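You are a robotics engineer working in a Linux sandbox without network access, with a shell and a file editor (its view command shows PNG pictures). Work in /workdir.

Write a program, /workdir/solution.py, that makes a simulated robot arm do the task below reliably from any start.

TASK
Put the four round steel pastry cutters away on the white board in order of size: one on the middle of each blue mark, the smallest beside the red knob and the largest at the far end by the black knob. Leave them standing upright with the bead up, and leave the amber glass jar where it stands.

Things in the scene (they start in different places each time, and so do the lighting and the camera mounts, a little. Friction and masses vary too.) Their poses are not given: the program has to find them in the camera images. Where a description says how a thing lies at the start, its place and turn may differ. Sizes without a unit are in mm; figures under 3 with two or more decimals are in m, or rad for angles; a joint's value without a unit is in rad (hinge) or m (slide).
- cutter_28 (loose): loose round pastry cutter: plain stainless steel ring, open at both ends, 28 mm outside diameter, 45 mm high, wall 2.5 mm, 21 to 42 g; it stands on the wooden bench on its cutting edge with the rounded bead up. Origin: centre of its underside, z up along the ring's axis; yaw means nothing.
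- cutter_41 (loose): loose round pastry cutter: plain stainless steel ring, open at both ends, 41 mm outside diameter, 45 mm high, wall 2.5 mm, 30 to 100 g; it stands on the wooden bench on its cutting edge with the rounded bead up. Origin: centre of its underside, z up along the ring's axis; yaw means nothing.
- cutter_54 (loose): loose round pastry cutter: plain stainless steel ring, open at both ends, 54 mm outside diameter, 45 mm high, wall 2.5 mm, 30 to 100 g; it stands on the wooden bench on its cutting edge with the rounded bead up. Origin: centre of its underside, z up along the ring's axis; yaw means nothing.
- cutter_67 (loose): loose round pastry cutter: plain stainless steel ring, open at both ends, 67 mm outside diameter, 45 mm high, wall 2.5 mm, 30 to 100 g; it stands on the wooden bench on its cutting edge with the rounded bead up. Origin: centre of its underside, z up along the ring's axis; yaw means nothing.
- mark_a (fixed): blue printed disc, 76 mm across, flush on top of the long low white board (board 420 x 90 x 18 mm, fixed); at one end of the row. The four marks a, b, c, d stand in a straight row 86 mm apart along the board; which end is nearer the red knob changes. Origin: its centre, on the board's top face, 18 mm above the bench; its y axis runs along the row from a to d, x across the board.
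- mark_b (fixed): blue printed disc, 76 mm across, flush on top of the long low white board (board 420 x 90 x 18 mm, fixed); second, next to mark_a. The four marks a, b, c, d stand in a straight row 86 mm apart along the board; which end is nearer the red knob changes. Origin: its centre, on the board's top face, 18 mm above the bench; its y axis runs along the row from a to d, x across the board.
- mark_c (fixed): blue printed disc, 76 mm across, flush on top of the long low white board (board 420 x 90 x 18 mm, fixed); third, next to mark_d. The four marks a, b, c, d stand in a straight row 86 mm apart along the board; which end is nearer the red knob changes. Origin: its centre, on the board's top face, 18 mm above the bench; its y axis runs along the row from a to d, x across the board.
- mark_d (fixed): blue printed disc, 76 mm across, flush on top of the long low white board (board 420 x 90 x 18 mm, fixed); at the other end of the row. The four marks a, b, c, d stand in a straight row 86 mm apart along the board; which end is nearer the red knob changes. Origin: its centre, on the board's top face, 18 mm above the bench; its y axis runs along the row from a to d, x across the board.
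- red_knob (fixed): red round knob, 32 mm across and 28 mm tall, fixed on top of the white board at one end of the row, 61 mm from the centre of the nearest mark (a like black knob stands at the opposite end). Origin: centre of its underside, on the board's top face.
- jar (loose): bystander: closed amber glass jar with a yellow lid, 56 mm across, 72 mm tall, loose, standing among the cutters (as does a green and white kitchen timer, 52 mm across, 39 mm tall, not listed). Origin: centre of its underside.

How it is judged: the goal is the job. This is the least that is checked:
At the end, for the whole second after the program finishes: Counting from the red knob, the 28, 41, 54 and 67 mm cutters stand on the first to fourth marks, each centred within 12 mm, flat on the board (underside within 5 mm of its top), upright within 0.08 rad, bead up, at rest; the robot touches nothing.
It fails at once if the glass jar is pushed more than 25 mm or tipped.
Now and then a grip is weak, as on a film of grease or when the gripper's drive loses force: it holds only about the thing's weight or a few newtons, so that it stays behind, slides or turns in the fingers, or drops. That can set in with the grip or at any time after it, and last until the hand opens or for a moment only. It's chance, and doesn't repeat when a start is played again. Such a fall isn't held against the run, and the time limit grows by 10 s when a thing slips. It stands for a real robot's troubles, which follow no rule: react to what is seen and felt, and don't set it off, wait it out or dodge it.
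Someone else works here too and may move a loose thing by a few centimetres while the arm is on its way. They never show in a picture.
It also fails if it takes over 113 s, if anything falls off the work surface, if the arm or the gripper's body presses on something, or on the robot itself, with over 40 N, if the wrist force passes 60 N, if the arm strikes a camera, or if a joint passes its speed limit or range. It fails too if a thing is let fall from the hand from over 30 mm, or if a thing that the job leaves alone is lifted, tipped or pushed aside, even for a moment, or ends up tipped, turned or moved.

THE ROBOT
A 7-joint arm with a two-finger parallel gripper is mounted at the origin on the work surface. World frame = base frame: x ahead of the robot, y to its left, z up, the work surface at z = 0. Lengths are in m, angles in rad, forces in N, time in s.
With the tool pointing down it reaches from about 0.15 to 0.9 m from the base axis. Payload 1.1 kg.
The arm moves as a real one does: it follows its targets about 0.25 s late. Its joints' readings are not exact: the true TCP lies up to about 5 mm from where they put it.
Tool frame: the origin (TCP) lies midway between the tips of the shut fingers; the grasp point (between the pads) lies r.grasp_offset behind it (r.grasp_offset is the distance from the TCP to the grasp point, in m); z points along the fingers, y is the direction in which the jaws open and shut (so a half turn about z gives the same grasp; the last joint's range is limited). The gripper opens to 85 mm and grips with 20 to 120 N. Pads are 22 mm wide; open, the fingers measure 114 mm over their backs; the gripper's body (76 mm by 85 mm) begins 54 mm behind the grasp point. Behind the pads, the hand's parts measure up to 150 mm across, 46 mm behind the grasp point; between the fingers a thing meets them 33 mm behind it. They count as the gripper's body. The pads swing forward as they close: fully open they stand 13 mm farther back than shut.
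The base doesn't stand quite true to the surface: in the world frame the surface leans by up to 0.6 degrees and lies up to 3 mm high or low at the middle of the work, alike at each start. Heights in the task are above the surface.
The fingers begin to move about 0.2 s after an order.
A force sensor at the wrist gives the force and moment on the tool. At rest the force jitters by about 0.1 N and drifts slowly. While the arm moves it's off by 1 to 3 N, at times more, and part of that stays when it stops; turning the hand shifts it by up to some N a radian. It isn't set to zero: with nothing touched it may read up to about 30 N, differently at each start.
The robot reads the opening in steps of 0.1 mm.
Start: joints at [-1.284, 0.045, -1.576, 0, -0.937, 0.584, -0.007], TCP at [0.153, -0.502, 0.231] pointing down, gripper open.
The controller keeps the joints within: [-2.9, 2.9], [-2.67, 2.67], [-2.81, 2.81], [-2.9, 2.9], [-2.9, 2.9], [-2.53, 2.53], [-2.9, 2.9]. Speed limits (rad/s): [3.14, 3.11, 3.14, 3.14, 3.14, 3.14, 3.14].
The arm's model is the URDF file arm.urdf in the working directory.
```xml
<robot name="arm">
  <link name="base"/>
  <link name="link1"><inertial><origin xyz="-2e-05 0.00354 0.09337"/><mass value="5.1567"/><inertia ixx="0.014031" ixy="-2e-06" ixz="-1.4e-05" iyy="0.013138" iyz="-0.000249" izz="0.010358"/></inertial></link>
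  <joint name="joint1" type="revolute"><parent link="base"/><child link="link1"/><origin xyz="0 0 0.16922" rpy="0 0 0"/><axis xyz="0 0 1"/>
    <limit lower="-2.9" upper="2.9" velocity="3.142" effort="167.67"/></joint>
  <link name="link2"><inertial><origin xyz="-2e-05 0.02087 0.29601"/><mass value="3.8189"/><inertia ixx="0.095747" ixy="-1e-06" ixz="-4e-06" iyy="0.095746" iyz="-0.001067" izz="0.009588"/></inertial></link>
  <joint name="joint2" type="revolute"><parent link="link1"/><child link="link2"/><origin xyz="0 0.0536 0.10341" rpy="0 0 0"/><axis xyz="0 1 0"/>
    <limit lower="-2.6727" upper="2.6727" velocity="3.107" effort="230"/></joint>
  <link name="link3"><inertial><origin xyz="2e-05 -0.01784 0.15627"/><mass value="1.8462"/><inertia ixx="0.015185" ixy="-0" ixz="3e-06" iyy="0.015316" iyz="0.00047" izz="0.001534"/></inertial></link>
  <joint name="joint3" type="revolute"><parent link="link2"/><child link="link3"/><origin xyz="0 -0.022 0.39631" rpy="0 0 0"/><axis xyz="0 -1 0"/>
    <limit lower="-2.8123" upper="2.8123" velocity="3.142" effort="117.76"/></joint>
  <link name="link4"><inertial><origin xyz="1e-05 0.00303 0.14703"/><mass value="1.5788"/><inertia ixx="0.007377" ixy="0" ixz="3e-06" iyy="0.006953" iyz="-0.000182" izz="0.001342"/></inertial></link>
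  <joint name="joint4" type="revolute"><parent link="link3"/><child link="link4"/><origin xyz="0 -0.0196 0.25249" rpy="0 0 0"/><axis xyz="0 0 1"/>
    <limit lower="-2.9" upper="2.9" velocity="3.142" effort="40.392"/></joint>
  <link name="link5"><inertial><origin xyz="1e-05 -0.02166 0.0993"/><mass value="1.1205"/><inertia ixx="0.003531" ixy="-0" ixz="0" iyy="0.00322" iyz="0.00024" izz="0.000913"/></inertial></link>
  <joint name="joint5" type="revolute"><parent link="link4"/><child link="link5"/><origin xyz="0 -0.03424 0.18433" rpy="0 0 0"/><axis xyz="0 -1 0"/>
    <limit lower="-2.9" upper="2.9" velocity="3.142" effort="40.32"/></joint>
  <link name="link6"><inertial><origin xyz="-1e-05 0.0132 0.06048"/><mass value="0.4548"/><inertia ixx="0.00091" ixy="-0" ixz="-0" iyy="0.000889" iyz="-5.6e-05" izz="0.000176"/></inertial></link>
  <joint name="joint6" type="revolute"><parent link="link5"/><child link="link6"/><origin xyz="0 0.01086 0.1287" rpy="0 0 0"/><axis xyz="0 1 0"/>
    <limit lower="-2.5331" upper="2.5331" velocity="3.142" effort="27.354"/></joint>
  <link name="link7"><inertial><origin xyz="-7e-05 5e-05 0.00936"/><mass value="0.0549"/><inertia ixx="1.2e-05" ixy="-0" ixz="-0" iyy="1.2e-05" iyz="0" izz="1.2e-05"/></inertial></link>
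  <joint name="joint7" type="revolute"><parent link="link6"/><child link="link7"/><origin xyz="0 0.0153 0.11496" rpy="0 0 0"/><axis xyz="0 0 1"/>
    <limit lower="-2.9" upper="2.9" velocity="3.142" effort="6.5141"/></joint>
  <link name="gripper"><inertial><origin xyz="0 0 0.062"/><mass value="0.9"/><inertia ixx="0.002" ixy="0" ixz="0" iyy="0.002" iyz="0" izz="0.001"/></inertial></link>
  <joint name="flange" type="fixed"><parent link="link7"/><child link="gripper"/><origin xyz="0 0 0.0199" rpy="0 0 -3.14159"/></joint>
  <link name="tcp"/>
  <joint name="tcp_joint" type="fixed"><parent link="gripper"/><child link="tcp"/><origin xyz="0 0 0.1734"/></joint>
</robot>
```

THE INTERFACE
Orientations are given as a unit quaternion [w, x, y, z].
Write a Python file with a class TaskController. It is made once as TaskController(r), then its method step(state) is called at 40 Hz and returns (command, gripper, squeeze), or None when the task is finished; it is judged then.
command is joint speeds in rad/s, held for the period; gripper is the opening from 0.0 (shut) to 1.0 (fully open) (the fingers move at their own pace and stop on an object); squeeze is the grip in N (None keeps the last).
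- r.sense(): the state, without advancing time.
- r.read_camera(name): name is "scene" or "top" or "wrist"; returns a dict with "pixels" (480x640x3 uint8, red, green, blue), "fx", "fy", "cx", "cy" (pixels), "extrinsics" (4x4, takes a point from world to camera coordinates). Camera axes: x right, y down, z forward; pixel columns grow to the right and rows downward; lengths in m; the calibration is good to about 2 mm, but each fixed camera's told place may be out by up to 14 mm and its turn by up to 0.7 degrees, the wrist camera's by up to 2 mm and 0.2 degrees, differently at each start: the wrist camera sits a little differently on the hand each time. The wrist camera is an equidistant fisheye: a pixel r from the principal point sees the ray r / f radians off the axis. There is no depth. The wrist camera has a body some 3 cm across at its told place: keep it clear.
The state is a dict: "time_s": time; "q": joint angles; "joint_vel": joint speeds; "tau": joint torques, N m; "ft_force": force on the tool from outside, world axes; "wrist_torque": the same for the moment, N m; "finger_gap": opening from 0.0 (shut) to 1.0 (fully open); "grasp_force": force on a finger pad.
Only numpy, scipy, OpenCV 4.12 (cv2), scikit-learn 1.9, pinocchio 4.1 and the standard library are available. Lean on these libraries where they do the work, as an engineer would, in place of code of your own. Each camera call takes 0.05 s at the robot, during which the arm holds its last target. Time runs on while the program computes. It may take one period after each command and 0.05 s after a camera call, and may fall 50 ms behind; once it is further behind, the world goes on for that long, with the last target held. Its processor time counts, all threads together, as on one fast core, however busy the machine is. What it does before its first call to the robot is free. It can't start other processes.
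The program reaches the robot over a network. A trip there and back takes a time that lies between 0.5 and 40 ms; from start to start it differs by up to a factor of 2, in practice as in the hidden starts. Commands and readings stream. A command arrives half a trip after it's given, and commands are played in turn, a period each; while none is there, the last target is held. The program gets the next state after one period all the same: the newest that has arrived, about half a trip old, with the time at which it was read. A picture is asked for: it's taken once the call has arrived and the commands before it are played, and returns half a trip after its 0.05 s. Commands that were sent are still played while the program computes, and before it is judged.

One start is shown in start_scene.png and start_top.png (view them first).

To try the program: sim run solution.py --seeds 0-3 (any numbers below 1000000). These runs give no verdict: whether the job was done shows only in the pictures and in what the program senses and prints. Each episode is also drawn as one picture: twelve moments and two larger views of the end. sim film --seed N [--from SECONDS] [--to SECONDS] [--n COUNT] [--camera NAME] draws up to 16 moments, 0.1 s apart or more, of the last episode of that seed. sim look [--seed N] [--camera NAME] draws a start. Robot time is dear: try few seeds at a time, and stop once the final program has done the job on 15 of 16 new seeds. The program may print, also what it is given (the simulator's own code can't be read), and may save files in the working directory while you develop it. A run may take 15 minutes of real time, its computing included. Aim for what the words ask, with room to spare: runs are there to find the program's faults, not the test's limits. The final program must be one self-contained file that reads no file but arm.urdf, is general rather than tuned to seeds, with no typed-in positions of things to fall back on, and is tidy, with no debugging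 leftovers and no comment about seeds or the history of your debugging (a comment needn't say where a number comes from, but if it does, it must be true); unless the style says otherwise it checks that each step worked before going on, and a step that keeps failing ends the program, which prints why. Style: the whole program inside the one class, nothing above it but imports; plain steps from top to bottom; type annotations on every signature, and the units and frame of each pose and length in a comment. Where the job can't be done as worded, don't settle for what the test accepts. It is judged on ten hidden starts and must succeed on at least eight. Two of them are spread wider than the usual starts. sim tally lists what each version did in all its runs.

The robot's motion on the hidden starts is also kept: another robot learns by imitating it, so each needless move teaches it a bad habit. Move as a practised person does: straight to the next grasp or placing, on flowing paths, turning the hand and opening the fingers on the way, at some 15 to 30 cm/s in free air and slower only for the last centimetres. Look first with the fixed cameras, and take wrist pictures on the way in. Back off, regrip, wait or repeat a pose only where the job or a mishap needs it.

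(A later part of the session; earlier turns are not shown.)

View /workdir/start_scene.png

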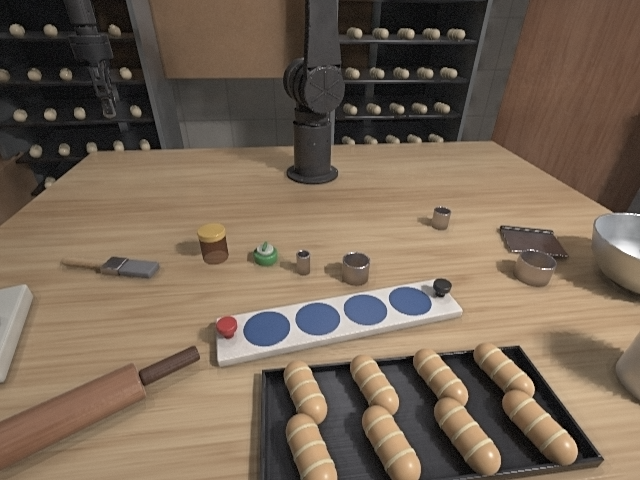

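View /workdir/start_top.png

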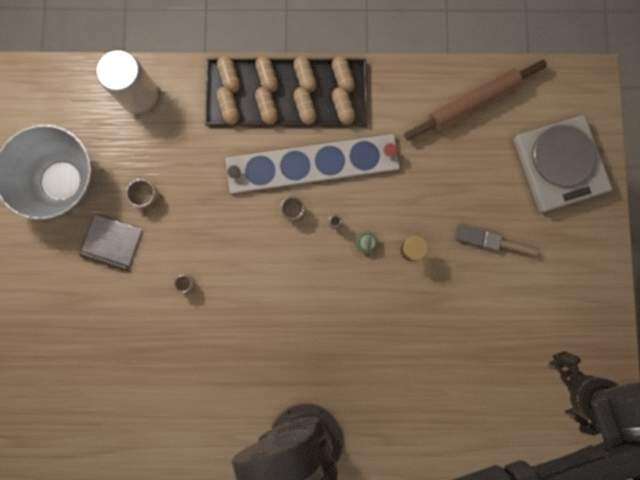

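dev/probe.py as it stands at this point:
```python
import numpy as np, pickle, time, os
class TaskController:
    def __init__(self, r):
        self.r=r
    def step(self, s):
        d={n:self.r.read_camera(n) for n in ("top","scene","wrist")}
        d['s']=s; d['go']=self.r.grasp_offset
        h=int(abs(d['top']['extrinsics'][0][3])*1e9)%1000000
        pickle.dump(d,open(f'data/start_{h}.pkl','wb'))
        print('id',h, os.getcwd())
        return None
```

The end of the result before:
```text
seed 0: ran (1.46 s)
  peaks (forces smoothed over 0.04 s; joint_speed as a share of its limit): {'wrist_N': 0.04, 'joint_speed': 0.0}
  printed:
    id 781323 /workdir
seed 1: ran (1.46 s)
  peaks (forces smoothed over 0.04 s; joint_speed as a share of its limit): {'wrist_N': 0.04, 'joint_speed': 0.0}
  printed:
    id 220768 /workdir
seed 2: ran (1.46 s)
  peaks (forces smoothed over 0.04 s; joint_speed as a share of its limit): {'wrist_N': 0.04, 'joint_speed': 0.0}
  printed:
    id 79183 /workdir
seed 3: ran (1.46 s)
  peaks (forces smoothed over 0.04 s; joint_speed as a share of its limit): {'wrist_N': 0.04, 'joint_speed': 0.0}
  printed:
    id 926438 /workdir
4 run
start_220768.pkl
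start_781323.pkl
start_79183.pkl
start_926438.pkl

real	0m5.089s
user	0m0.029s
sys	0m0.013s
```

```bash
cd /workdir; cd data; mv start_781323.pkl s0.pkl; mv start_220768.pkl s1.pkl; mv start_79183.pkl s2.pkl; mv start_926438.pkl s3.pkl; cd ..
sim run dev/probe.py --seeds 4-23 > dev/p.log; python - <<'E'
import re,os,pickle,numpy as np,cv2
t=open('dev/p.log').read()
for s,h in zip(re.findall(r'seed (\d+)',t),re.findall(r'id (\d+)',t)): os.rename(f'data/start_{h}.pkl',f'data/s{s}.pkl')
np.set_printoptions(precision=4,suppress=True)
for i in range(2):
    d=pickle.load(open(f'data/s{i}.pkl','rb'))
    for n in ('top','scene','wrist'):
        print(n,{k:v for k,v in d[n].items() if k not in('pixels','extrinsics')}); print(np.linalg.inv(d[n]['extrinsics']))
    print(d['s'],d['go'])
ims=[pickle.load(open(f'data/s{i}.pkl','rb'))['top']['pixels'][90:370,60:560,::-1] for i in range(24)]
for k in range(2):
    cv2.imwrite(f'dev/m{k}.png',np.vstack([np.hstack(ims[k*12+j*3:k*12+j*3+3]) for j in range(4)]))
E
```

View /workdir/dev/m0.png

View /workdir/dev/m1.png

```text
top {'fx': 547.3393304425708, 'fy': 547.3393304425708, 'cx': 324.73638360925224, 'cy': 239.75244622723855}
[[ 0.0053 -0.9916  0.1295  0.3097]
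 [-1.     -0.0058 -0.0032 -0.0449]
 [ 0.0039 -0.1295 -0.9916  1.3477]
 [ 0.      0.      0.      1.    ]]
scene {'fx': 352.2176566321689, 'fy': 352.2176566321689, 'cx': 321.5226461424448, 'cy': 240.01969712320803}
[[ 0.1293  0.5715 -0.8104  1.0759]
 [ 0.9916 -0.0678  0.1104 -0.1382]
 [ 0.0081 -0.8178 -0.5754  0.4763]
 [ 0.      0.      0.      1.    ]]
wrist {'fx': 431.0475558136603, 'fy': 431.0475558136603, 'cx': 317.9632411126308, 'cy': 236.18977885223495}
[[-0.9569 -0.2756 -0.0914  0.1675]
 [-0.2904  0.9078  0.3025 -0.5828]
 [-0.0004  0.316  -0.9488  0.3726]
 [ 0.      0.      0.      1.    ]]
{'time_s': 0.0, 'q': array([-1.2835,  0.0452, -1.5765,  0.0001, -0.9369,  0.5844, -0.0075]), 'joint_vel': array([-0.001 , -0.0004, -0.0007,  0.    ,  0.0006,  0.0017,  0.0001]), 'tau': array([ -0.1273, -23.2264,  21.3526,  -0.7055,   1.4889,   0.0234,
         0.0194]), 'ft_force': array([  4.5221,   8.8207, -14.7829]), 'wrist_torque': array([ 0.2917, -0.0133,  0.0792]), 'grasp_force': 0.0, 'finger_gap': 0.9995901639344263} 0.0187
top {'fx': 547.3393304425708, 'fy': 547.3393304425708, 'cx': 324.73638360925224, 'cy': 239.75244622723855}
[[ 0.0144 -0.9909  0.1341  0.2994]
 [-0.9997 -0.0172 -0.0195 -0.0213]
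 [ 0.0216 -0.1338 -0.9908  1.3231]
 [ 0.      0.      0.      1.    ]]
scene {'fx': 352.2176566321689, 'fy': 352.2176566321689, 'cx': 321.5226461424448, 'cy': 240.01969712320803}
[[ 0.1128  0.6108 -0.7837  1.0636]
 [ 0.9935 -0.0818  0.0792 -0.1151]
 [-0.0158 -0.7876 -0.616   0.4689]
 [ 0.      0.      0.      1.    ]]
wrist {'fx': 431.0475558136603, 'fy': 431.0475558136603, 'cx': 317.9632411126308, 'cy': 236.18977885223495}
[[-0.9569 -0.2756 -0.0914  0.1675]
 [-0.2904  0.9078  0.3025 -0.5828]
 [-0.0004  0.316  -0.9488  0.3726]
 [ 0.      0.      0.      1.    ]]
{'time_s': 0.0, 'q': array([-1.2835,  0.0452, -1.5765,  0.0001, -0.9369,  0.5844, -0.0075]), 'joint_vel': array([-0.0009, -0.0001,  0.0011,  0.0009,  0.0007,  0.001 ,  0.0004]), 'tau': array([ -0.1245, -23.2053,  21.3627,  -0.6805,   1.5077,   0.0315,
         0.0191]), 'ft_force': array([ 1.3492, -8.3169, -3.8095]), 'wrist_torque': array([ 0.0241, -0.0143,  0.0221]), 'grasp_force': 0.0, 'finger_gap': 0.9995901639344263} 0.0187
```

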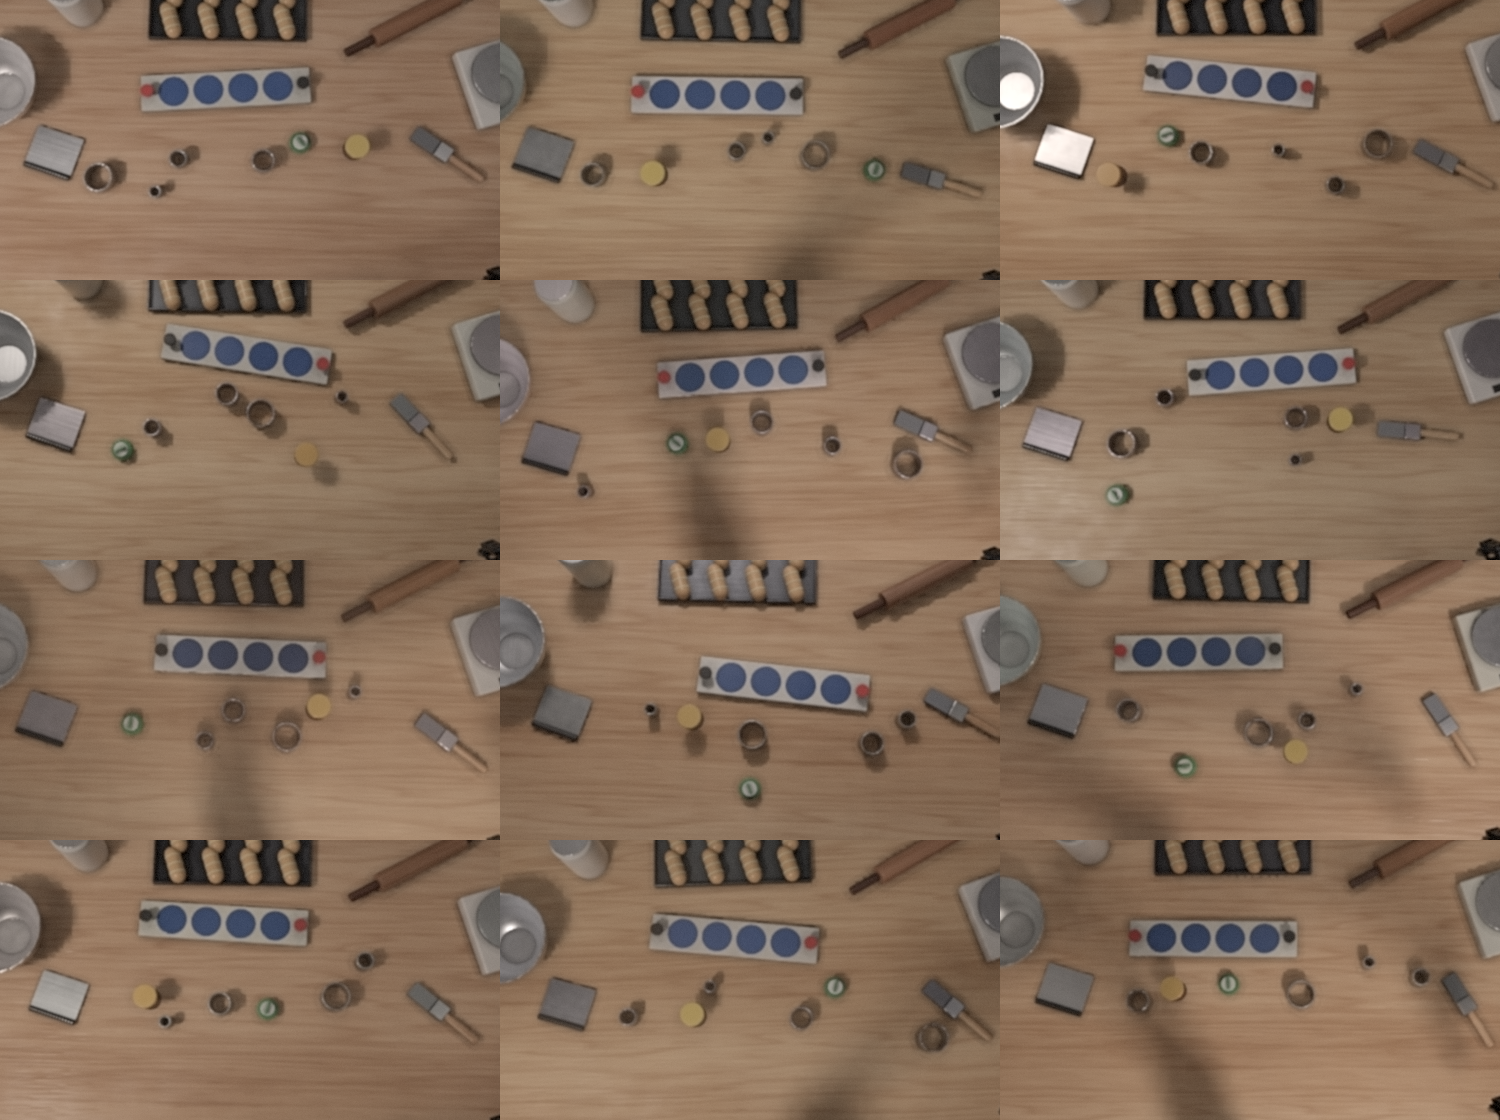

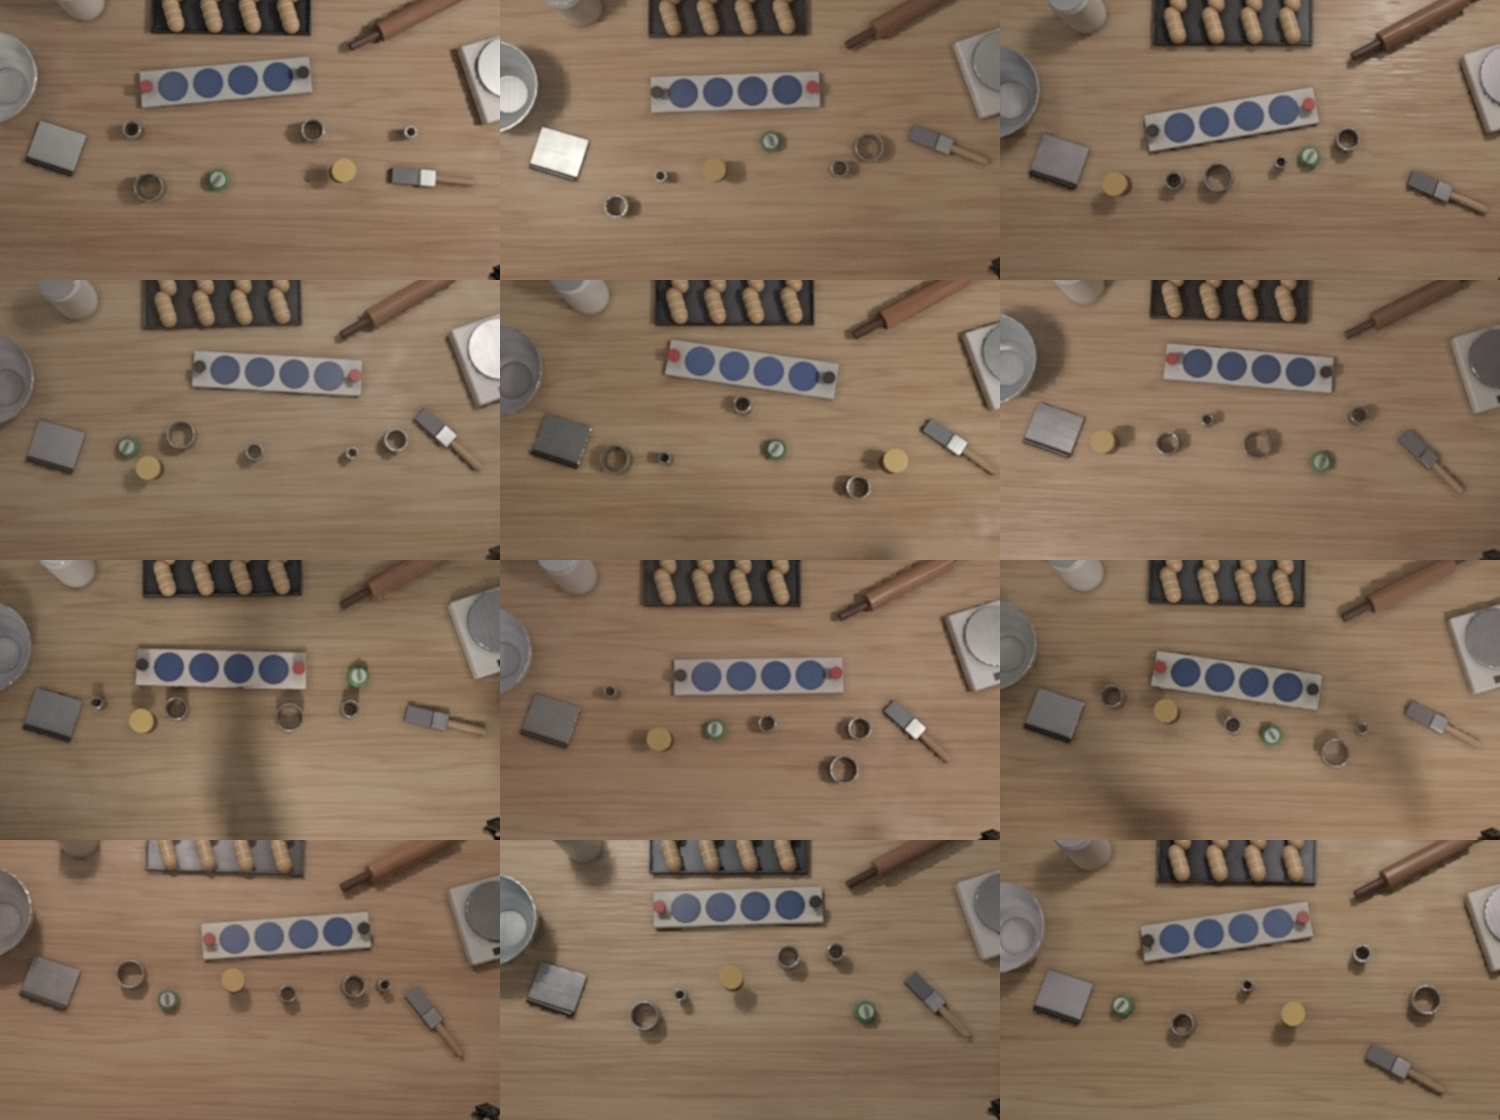

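```bash
cd /workdir; cat > dev/c.py <<'E'
import pickle,numpy as np,cv2
def load(i): return pickle.load(open(f'/workdir/data/s{i}.pkl','rb'))
def proj(c,P,fish=False):
    E=np.asarray(c['extrinsics']); p=P@E[:3,:3].T+E[:3,3]
    if fish:
        r=np.hypot(p[...,0],p[...,1]); k=np.arctan2(r,p[...,2])/np.maximum(r,1e-9)
    else: k=1/p[...,2]
    return np.stack([c['fx']*p[...,0]*k+c['cx'],c['fy']*p[...,1]*k+c['cy']],-1)
def rect(c,x0,x1,y0,y1,z,res,fish=False):
    X,Y=np.meshgrid(np.arange(x0,x1,res),np.arange(y0,y1,res),indexing='ij')
    uv=proj(c,np.stack([X,Y,X*0+z],-1),fish).astype(np.float32)
    return cv2.remap(c['pixels'],uv,None,cv2.INTER_CUBIC)
E
cd dev; python - <<'E'
from c import *
o=[]
for i in (1,17,20,6):
    d=load(i)
    o.append(rect(d['top'],.33,.6,-.45,.45,.045,.0006)[::-1,::-1,::-1])
cv2.imwrite('a.png',np.vstack(o))
o=[cv2.resize(load(i)['scene']['pixels'][180:330,60:580,::-1],None,fx=3,fy=3,interpolation=cv2.INTER_CUBIC) for i in (1,17,20,6)]
cv2.imwrite('b.png',np.vstack(o))
E
```

View /workdir/dev/a.png

View /workdir/dev/b.png

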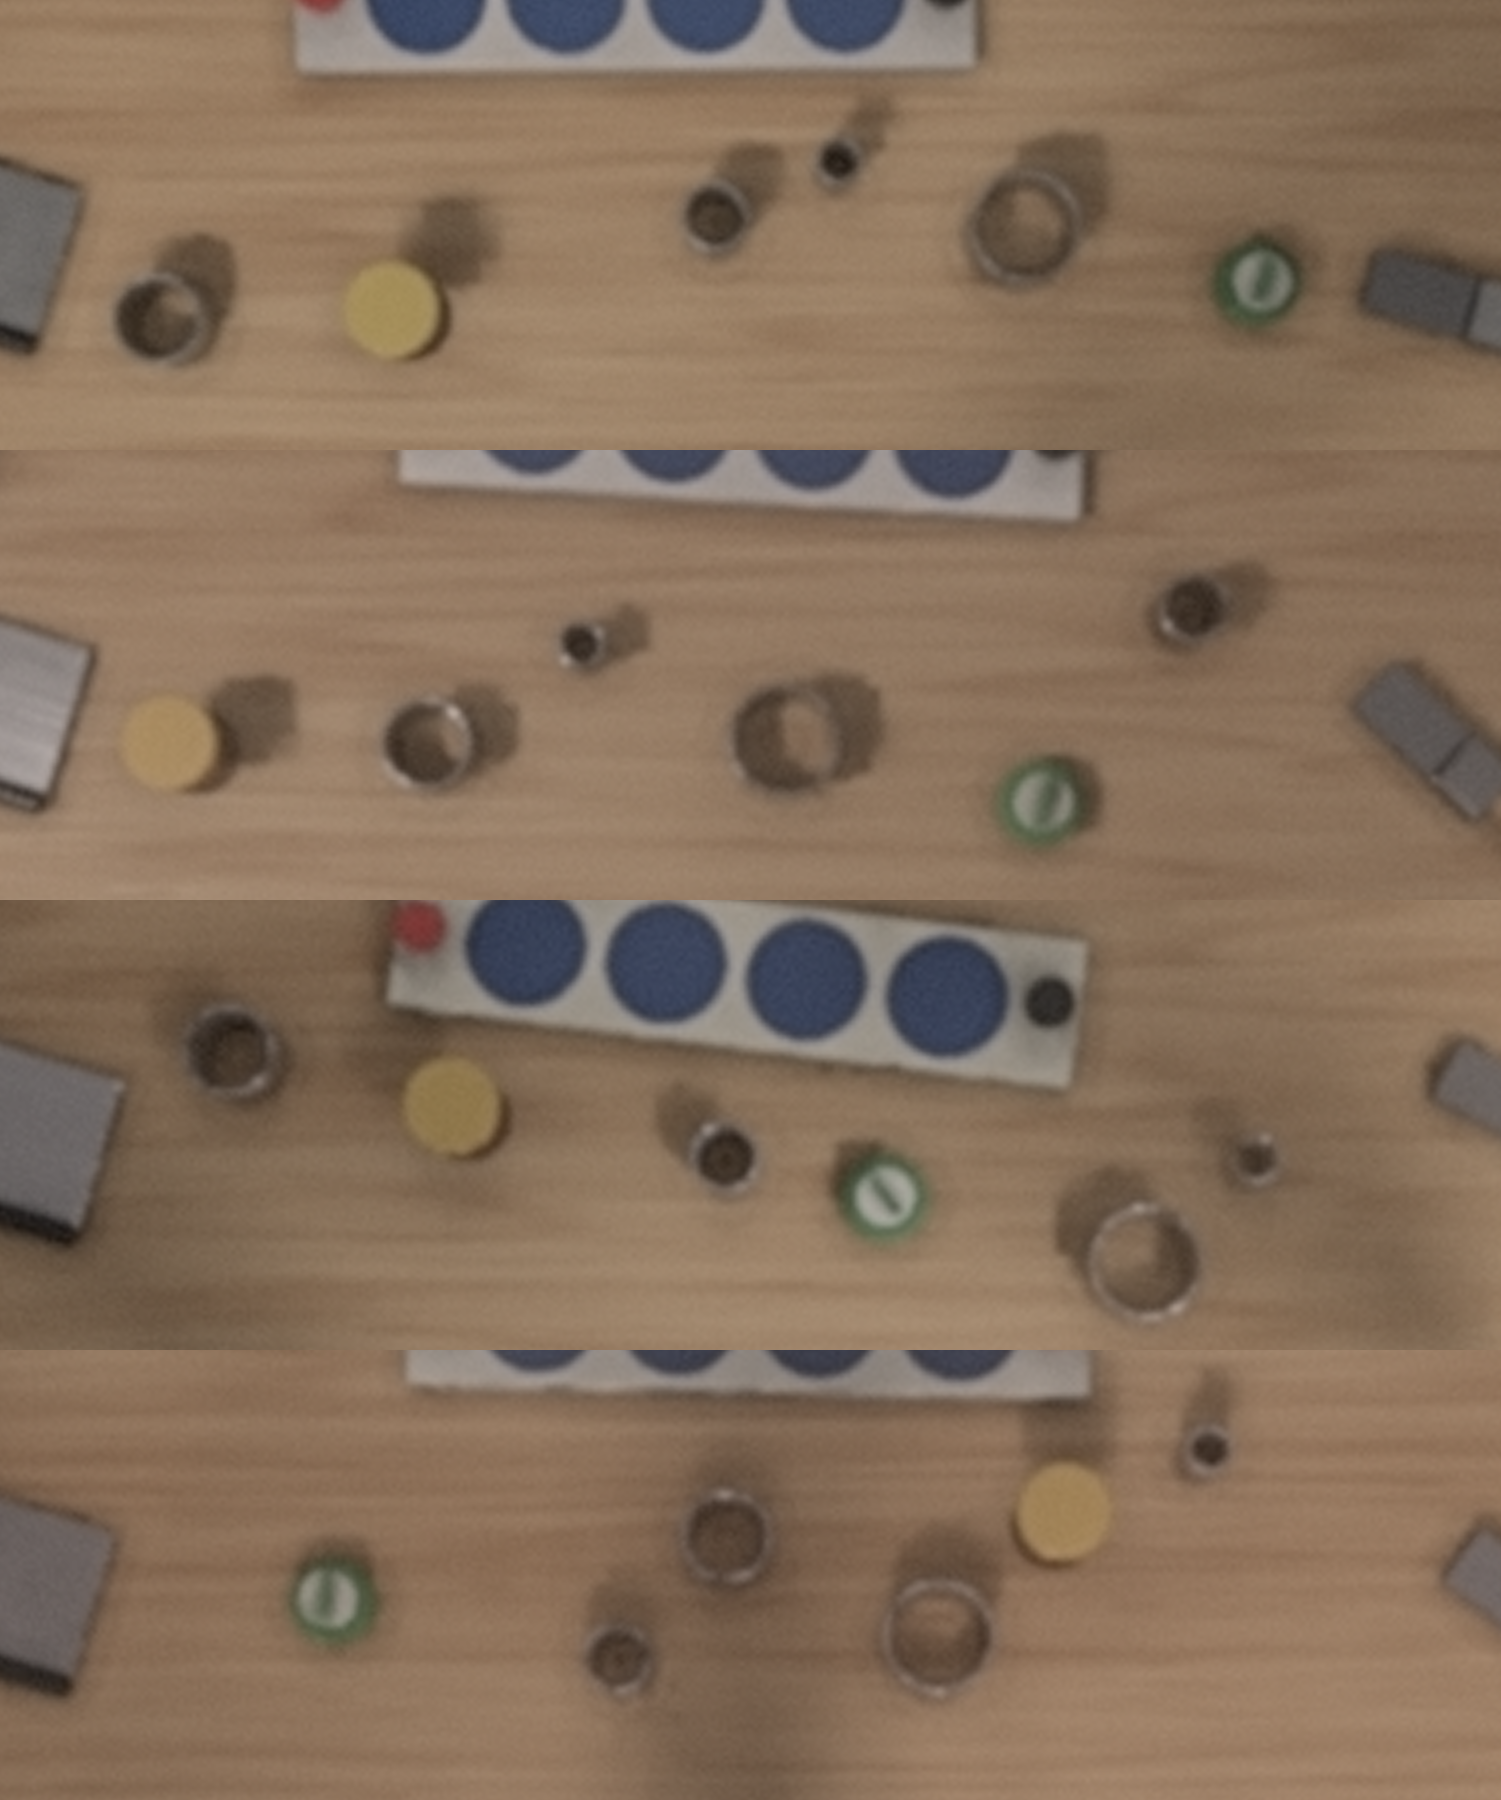

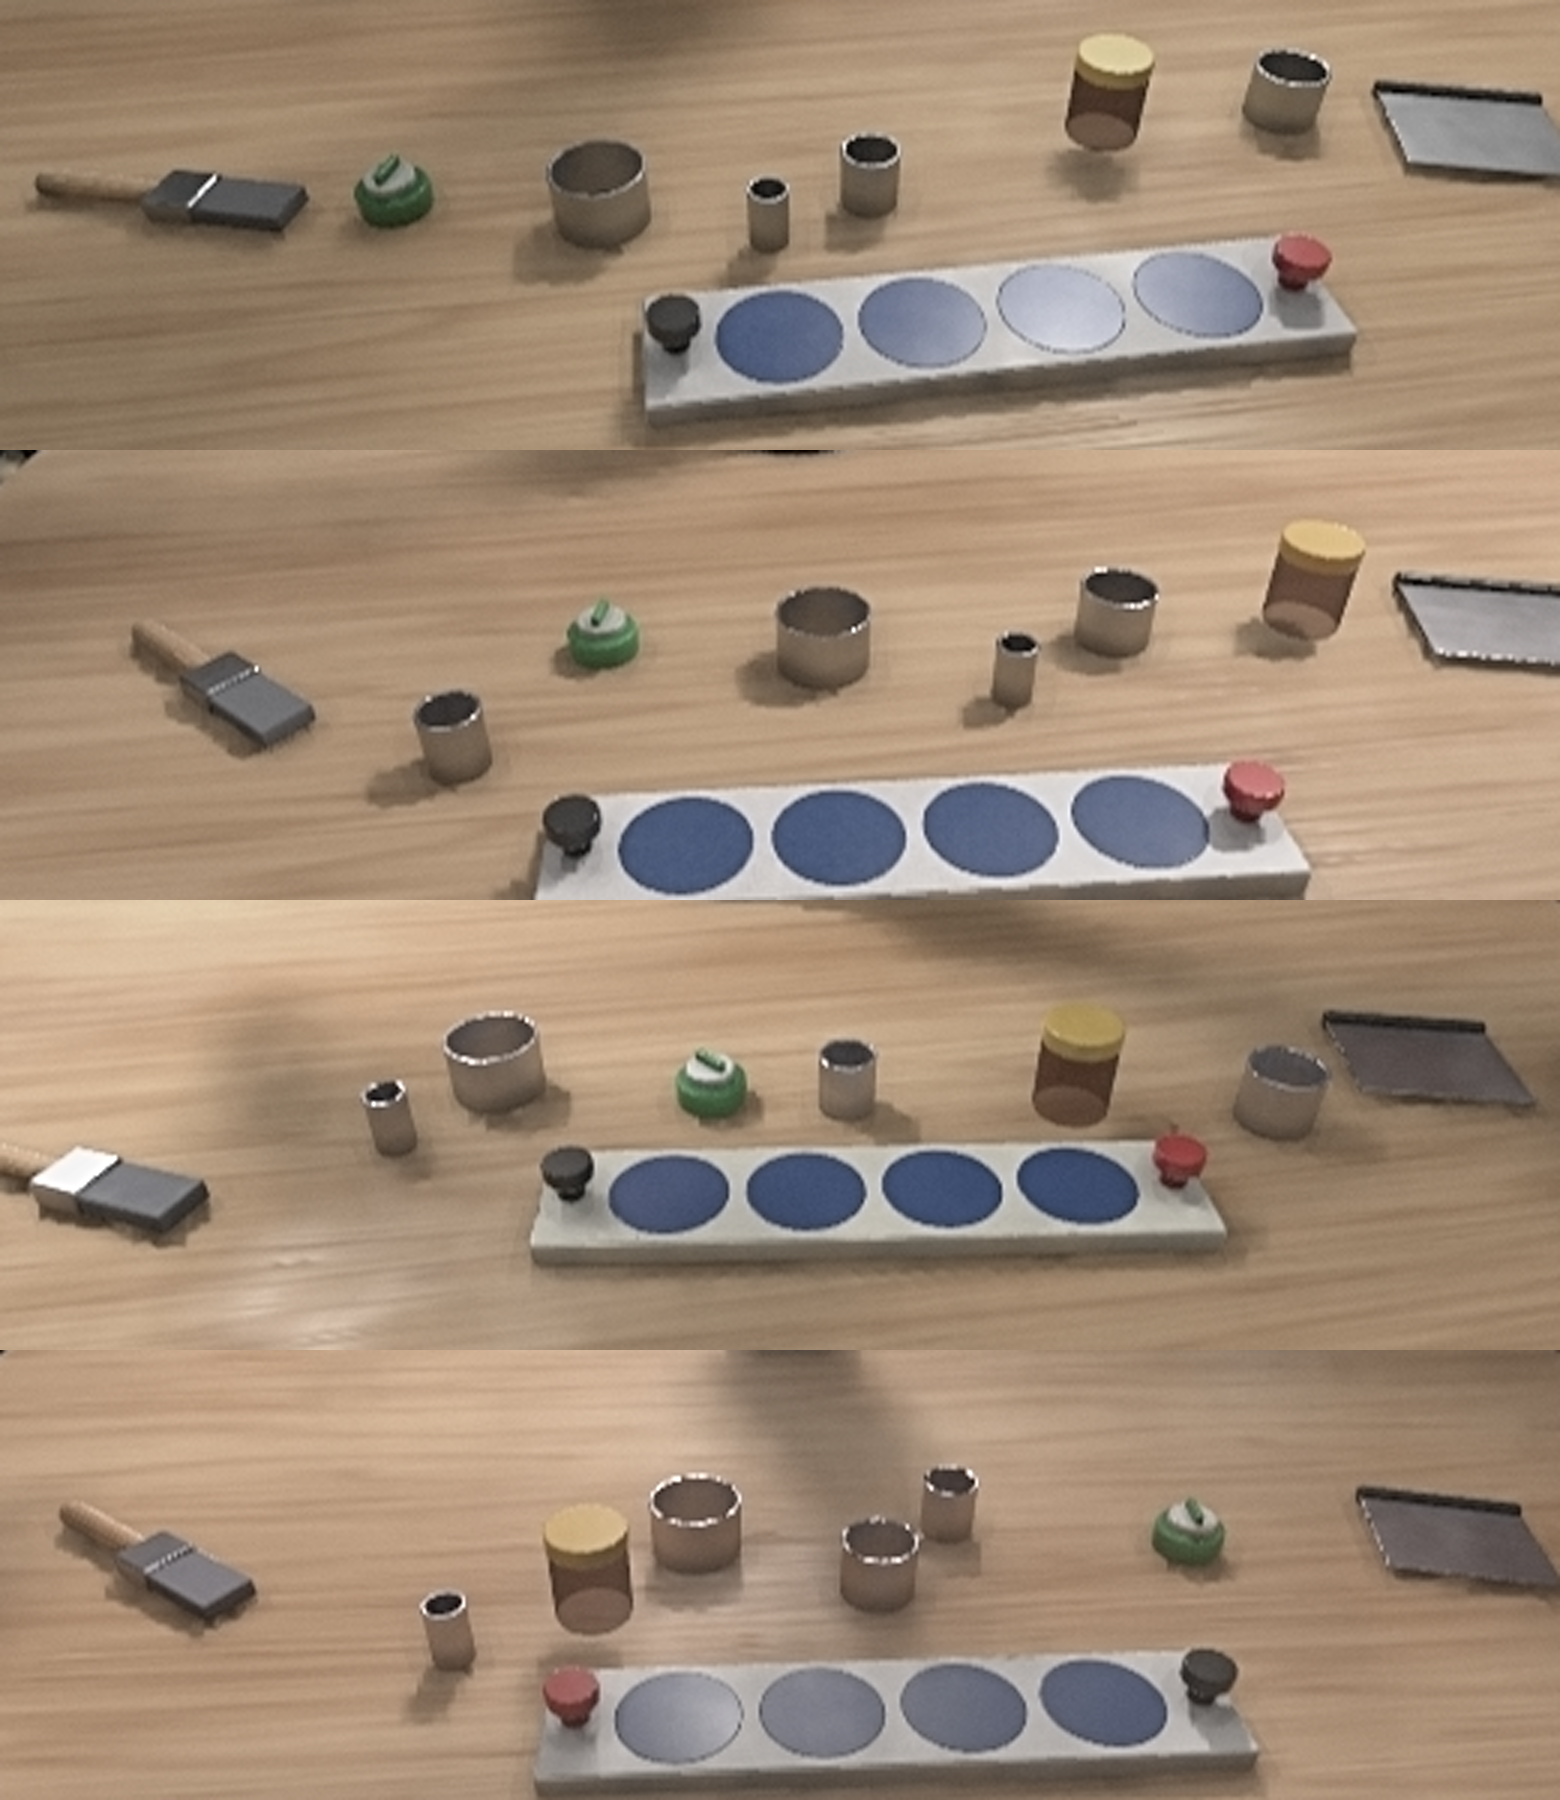

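```bash
cd /workdir/dev; cat > det.py <<'E'
from c import *
import time
RES=.0015; X0,X1,Y0,Y1=.15,.80,-.62,.62
def ringmap(img,R,res=RES,w=.004):
    f=np.log(cv2.GaussianBlur(img.astype(np.float32),(0,0),0.7)+8)
    blue=f[...,2]; grey=cv2.GaussianBlur(f[...,2]-.5*(f[...,0]+f[...,1]),(0,0),.7)
    p=int((R+w*1.5)/res)+2; H,W=blue.shape
    blue,grey=[cv2.copyMakeBorder(a,p,p,p,p,cv2.BORDER_REPLICATE) for a in (blue,grey)]
    def at(a,r,t): 
        return cv2.getRectSubPix(a,(W,H),(p+(W-1)/2+r/res*np.sin(t),p+(H-1)/2+r/res*np.cos(t)))
    a=np.zeros((H,W),np.float32);b=a.copy()
    for t in np.arange(20)*2*np.pi/20:
        a+=np.clip((at(blue,R,t)-at(blue,R-w,t))/.15,-1,1)
        b+=np.clip((at(grey,R,t)-np.maximum(at(grey,R-w*1.3,t)-.03,at(grey,R+w*1.5,t)))/.08,-1,1)
    return a/20,b/20
if __name__=='__main__':
  o=[]
  for i in range(24):
    d=load(i); t=time.process_time()
    im=rect(d['top'],X0,X1,Y0,Y1,.045,RES); v=im.copy(); s=''
    for D,col in zip((28,41,54,67),((255,0,0),(0,255,0),(0,0,255),(255,255,0))):
        a,b=ringmap(im,D/2000-.001); m=(a+b)/2
        s+=f' | {D}:'
        for k in range(2):
            j=np.unravel_index(m.argmax(),m.shape); s+=f' {m[j]:.2f}({a[j]:.1f},{b[j]:.1f})'
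            if k==0: s+=f'@{X0+j[0]*RES:.2f},{Y0+j[1]*RES:.2f}'
            cv2.circle(v,(int(j[1]),int(j[0])),int(D/2000/RES+5),col,2-k)
            cv2.circle(m,(int(j[1]),int(j[0])),20,-1,-1)
    print(i,s,round(time.process_time()-t,2)); o.append(v[100:380,80:750][::-1,::-1,::-1])
  cv2.imwrite('a.png',np.vstack([np.hstack(o[j*3:j*3+3]) for j in range(8)]))
E
python det.py
```

View /workdir/dev/a.png

```text
0  | 28: 0.93(1.0,0.9)@0.38,0.21 0.59(0.7,0.5) | 41: 0.89(1.0,0.8)@0.46,0.16 0.51(0.9,0.1) | 54: 0.83(1.0,0.7)@0.46,-0.04 0.38(0.7,0.1) | 67: 0.83(0.8,0.9)@0.41,0.35 0.39(0.5,0.3) 0.18
1  | 28: 0.81(1.0,0.6)@0.50,-0.05 0.54(0.6,0.5) | 41: 0.88(1.0,0.8)@0.47,0.02 0.47(0.8,0.2) | 54: 0.76(0.8,0.7)@0.41,0.36 0.37(0.6,0.2) | 67: 0.72(0.9,0.5)@0.46,-0.16 0.38(0.8,0.0) 0.11
2  | 28: 0.87(1.0,0.7)@0.48,-0.05 0.55(0.7,0.4) | 41: 0.88(1.0,0.8)@0.39,-0.19 0.52(0.9,0.1) | 54: 0.90(1.0,0.8)@0.47,0.13 0.47(0.7,0.3) | 67: 0.77(0.9,0.6)@0.49,-0.29 0.50(0.8,0.2) 0.11
3  | 28: 0.89(1.0,0.8)@0.54,-0.25 0.56(0.8,0.3) | 41: 0.93(1.0,0.9)@0.46,0.21 0.48(1.0,-0.0) | 54: 0.92(1.0,0.8)@0.55,0.03 0.44(0.8,0.1) | 67: 0.77(0.8,0.7)@0.50,-0.05 0.49(0.8,0.2) 0.1
4  | 28: 0.84(1.0,0.7)@0.35,0.38 0.53(0.9,0.1) | 41: 0.91(1.0,0.8)@0.44,-0.22 0.44(0.9,0.0) | 54: 0.82(1.0,0.6)@0.51,-0.05 0.38(0.5,0.2) | 67: 0.75(0.8,0.7)@0.39,-0.40 0.42(0.7,0.2) 0.1
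5  | 28: 0.86(1.0,0.7)@0.40,-0.13 0.55(0.8,0.3) | 41: 0.96(1.0,0.9)@0.55,0.19 0.51(0.9,0.1) | 54: 0.90(1.0,0.8)@0.50,-0.13 0.41(0.8,0.0) | 67: 0.79(0.8,0.7)@0.44,0.29 0.37(0.7,-0.0) 0.1
6  | 28: 0.90(1.0,0.8)@0.54,-0.27 0.54(0.8,0.3) | 41: 0.86(1.0,0.7)@0.41,0.08 0.53(1.0,0.1) | 54: 0.85(0.9,0.8)@0.49,0.01 0.38(0.5,0.3) | 67: 0.85(0.9,0.8)@0.43,-0.11 0.33(0.6,0.0) 0.1
7  | 28: 0.94(1.0,0.9)@0.48,0.24 0.53(0.6,0.5) | 41: 0.93(1.0,0.9)@0.47,-0.37 0.46(1.0,-0.0) | 54: 0.96(1.0,0.9)@0.41,-0.29 0.35(0.7,-0.0) | 67: 0.85(0.9,0.8)@0.42,-0.00 0.32(0.6,0.0) 0.12
8  | 28: 0.89(1.0,0.8)@0.53,-0.28 0.61(0.9,0.3) | 41: 0.89(1.0,0.8)@0.45,-0.15 0.47(1.0,-0.1) | 54: 0.83(1.0,0.7)@0.47,0.28 0.35(0.7,-0.0) | 67: 0.73(0.8,0.7)@0.42,-0.04 0.50(0.8,0.2) 0.11
9  | 28: 0.91(1.0,0.8)@0.42,0.21 0.56(0.6,0.5) | 41: 0.92(1.0,0.8)@0.58,-0.27 0.52(1.0,0.0) | 54: 0.83(0.9,0.8)@0.47,0.08 0.42(0.7,0.2) | 67: 0.85(1.0,0.7)@0.49,-0.20 0.45(0.7,0.2) 0.1
10  | 28: 0.87(1.0,0.7)@0.49,0.11 0.53(0.8,0.3) | 41: 0.90(1.0,0.8)@0.42,0.31 0.52(1.0,0.0) | 54: 0.78(1.0,0.6)@0.41,-0.10 0.38(0.8,-0.0) | 67: 0.76(0.9,0.6)@0.35,-0.41 0.36(0.4,0.3) 0.1
11  | 28: 0.93(1.0,0.9)@0.51,-0.28 0.54(0.6,0.5) | 41: 0.88(1.0,0.8)@0.47,-0.41 0.47(1.0,-0.1) | 54: 0.79(1.0,0.6)@0.42,0.28 0.34(0.8,-0.1) | 67: 0.67(0.7,0.7)@0.43,-0.12 0.51(0.9,0.2) 0.1
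12  | 28: 0.87(1.0,0.7)@0.51,-0.37 0.53(0.8,0.3) | 41: 0.88(1.0,0.8)@0.51,0.29 0.46(1.0,-0.1) | 54: 0.93(1.0,0.9)@0.51,-0.14 0.36(0.6,0.1) | 67: 0.92(1.0,0.8)@0.38,0.24 0.41(0.7,0.2) 0.1
13  | 28: 0.97(1.0,0.9)@0.42,0.23 0.53(0.6,0.5) | 41: 0.92(1.0,0.8)@0.43,-0.21 0.47(1.0,-0.1) | 54: 0.92(1.0,0.8)@0.35,0.33 0.38(0.8,-0.0) | 67: 0.85(1.0,0.7)@0.48,-0.28 0.40(0.8,0.0) 0.1
14  | 28: 0.92(1.0,0.8)@0.46,-0.06 0.52(0.9,0.1) | 41: 0.88(1.0,0.8)@0.42,0.20 0.50(0.9,0.1) | 54: 0.95(1.0,0.9)@0.52,-0.22 0.36(0.7,0.0) | 67: 0.76(0.8,0.8)@0.43,0.09 0.45(0.8,0.1) 0.11
15  | 28: 0.93(1.0,0.9)@0.43,-0.25 0.49(0.9,0.1) | 41: 0.89(1.0,0.8)@0.44,-0.02 0.46(1.0,-0.1) | 54: 0.95(1.0,0.9)@0.46,-0.36 0.37(0.9,-0.2) | 67: 0.82(0.9,0.7)@0.49,0.16 0.36(0.6,0.1) 0.11
16  | 28: 0.90(1.0,0.8)@0.41,0.20 0.55(0.6,0.5) | 41: 0.94(1.0,0.9)@0.54,0.02 0.48(0.9,0.1) | 54: 0.97(1.0,0.9)@0.34,-0.26 0.34(0.7,0.0) | 67: 0.78(0.9,0.7)@0.41,0.32 0.42(0.7,0.2) 0.1
17  | 28: 0.87(1.0,0.7)@0.48,0.10 0.55(0.6,0.5) | 41: 0.80(1.0,0.6)@0.51,-0.27 0.44(0.7,0.2) | 54: 0.77(0.9,0.7)@0.42,0.20 0.45(0.7,0.2) | 67: 0.47(0.6,0.4)@0.43,-0.02 0.40(0.6,0.2) 0.1
18  | 28: 0.84(1.0,0.7)@0.49,0.36 0.54(1.0,0.1) | 41: 0.88(1.0,0.8)@0.47,-0.25 0.48(1.0,-0.0) | 54: 0.91(1.0,0.8)@0.48,0.17 0.33(0.5,0.2) | 67: 0.84(0.9,0.8)@0.45,-0.10 0.34(0.6,0.0) 0.1
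19  | 28: 0.91(1.0,0.8)@0.54,0.33 0.59(0.9,0.3) | 41: 0.92(1.0,0.8)@0.47,-0.05 0.45(0.8,0.1) | 54: 0.91(0.9,0.9)@0.46,-0.27 0.34(0.5,0.1) | 67: 0.86(0.9,0.8)@0.36,-0.23 0.42(0.8,0.1) 0.09
20  | 28: 0.85(1.0,0.7)@0.44,-0.30 0.54(0.7,0.4) | 41: 0.92(1.0,0.8)@0.45,0.01 0.47(1.0,-0.1) | 54: 0.85(1.0,0.7)@0.51,0.31 0.36(0.7,0.0) | 67: 0.77(0.8,0.7)@0.38,-0.24 0.41(0.7,0.1) 0.09
21  | 28: 0.93(1.0,0.9)@0.50,-0.34 0.53(0.6,0.5) | 41: 0.90(1.0,0.8)@0.47,-0.10 0.60(0.9,0.3) | 54: 0.89(0.9,0.8)@0.49,-0.27 0.39(0.5,0.2) | 67: 0.86(0.9,0.8)@0.51,0.28 0.35(0.7,0.0) 0.1
22  | 28: 0.85(1.0,0.7)@0.45,0.16 0.55(0.6,0.5) | 41: 0.88(1.0,0.8)@0.55,-0.22 0.46(0.8,0.1) | 54: 0.87(1.0,0.7)@0.54,-0.10 0.39(0.7,0.1) | 67: 0.79(0.8,0.8)@0.40,0.24 0.43(0.7,0.2) 0.09
23  | 28: 0.96(1.0,0.9)@0.50,0.01 0.54(0.6,0.5) | 41: 0.92(1.0,0.8)@0.57,-0.27 0.47(0.9,0.1) | 54: 0.88(0.9,0.9)@0.41,0.16 0.39(0.7,0.1) | 67: 0.90(0.9,0.9)@0.46,-0.42 0.43(0.9,-0.0) 0.1
```

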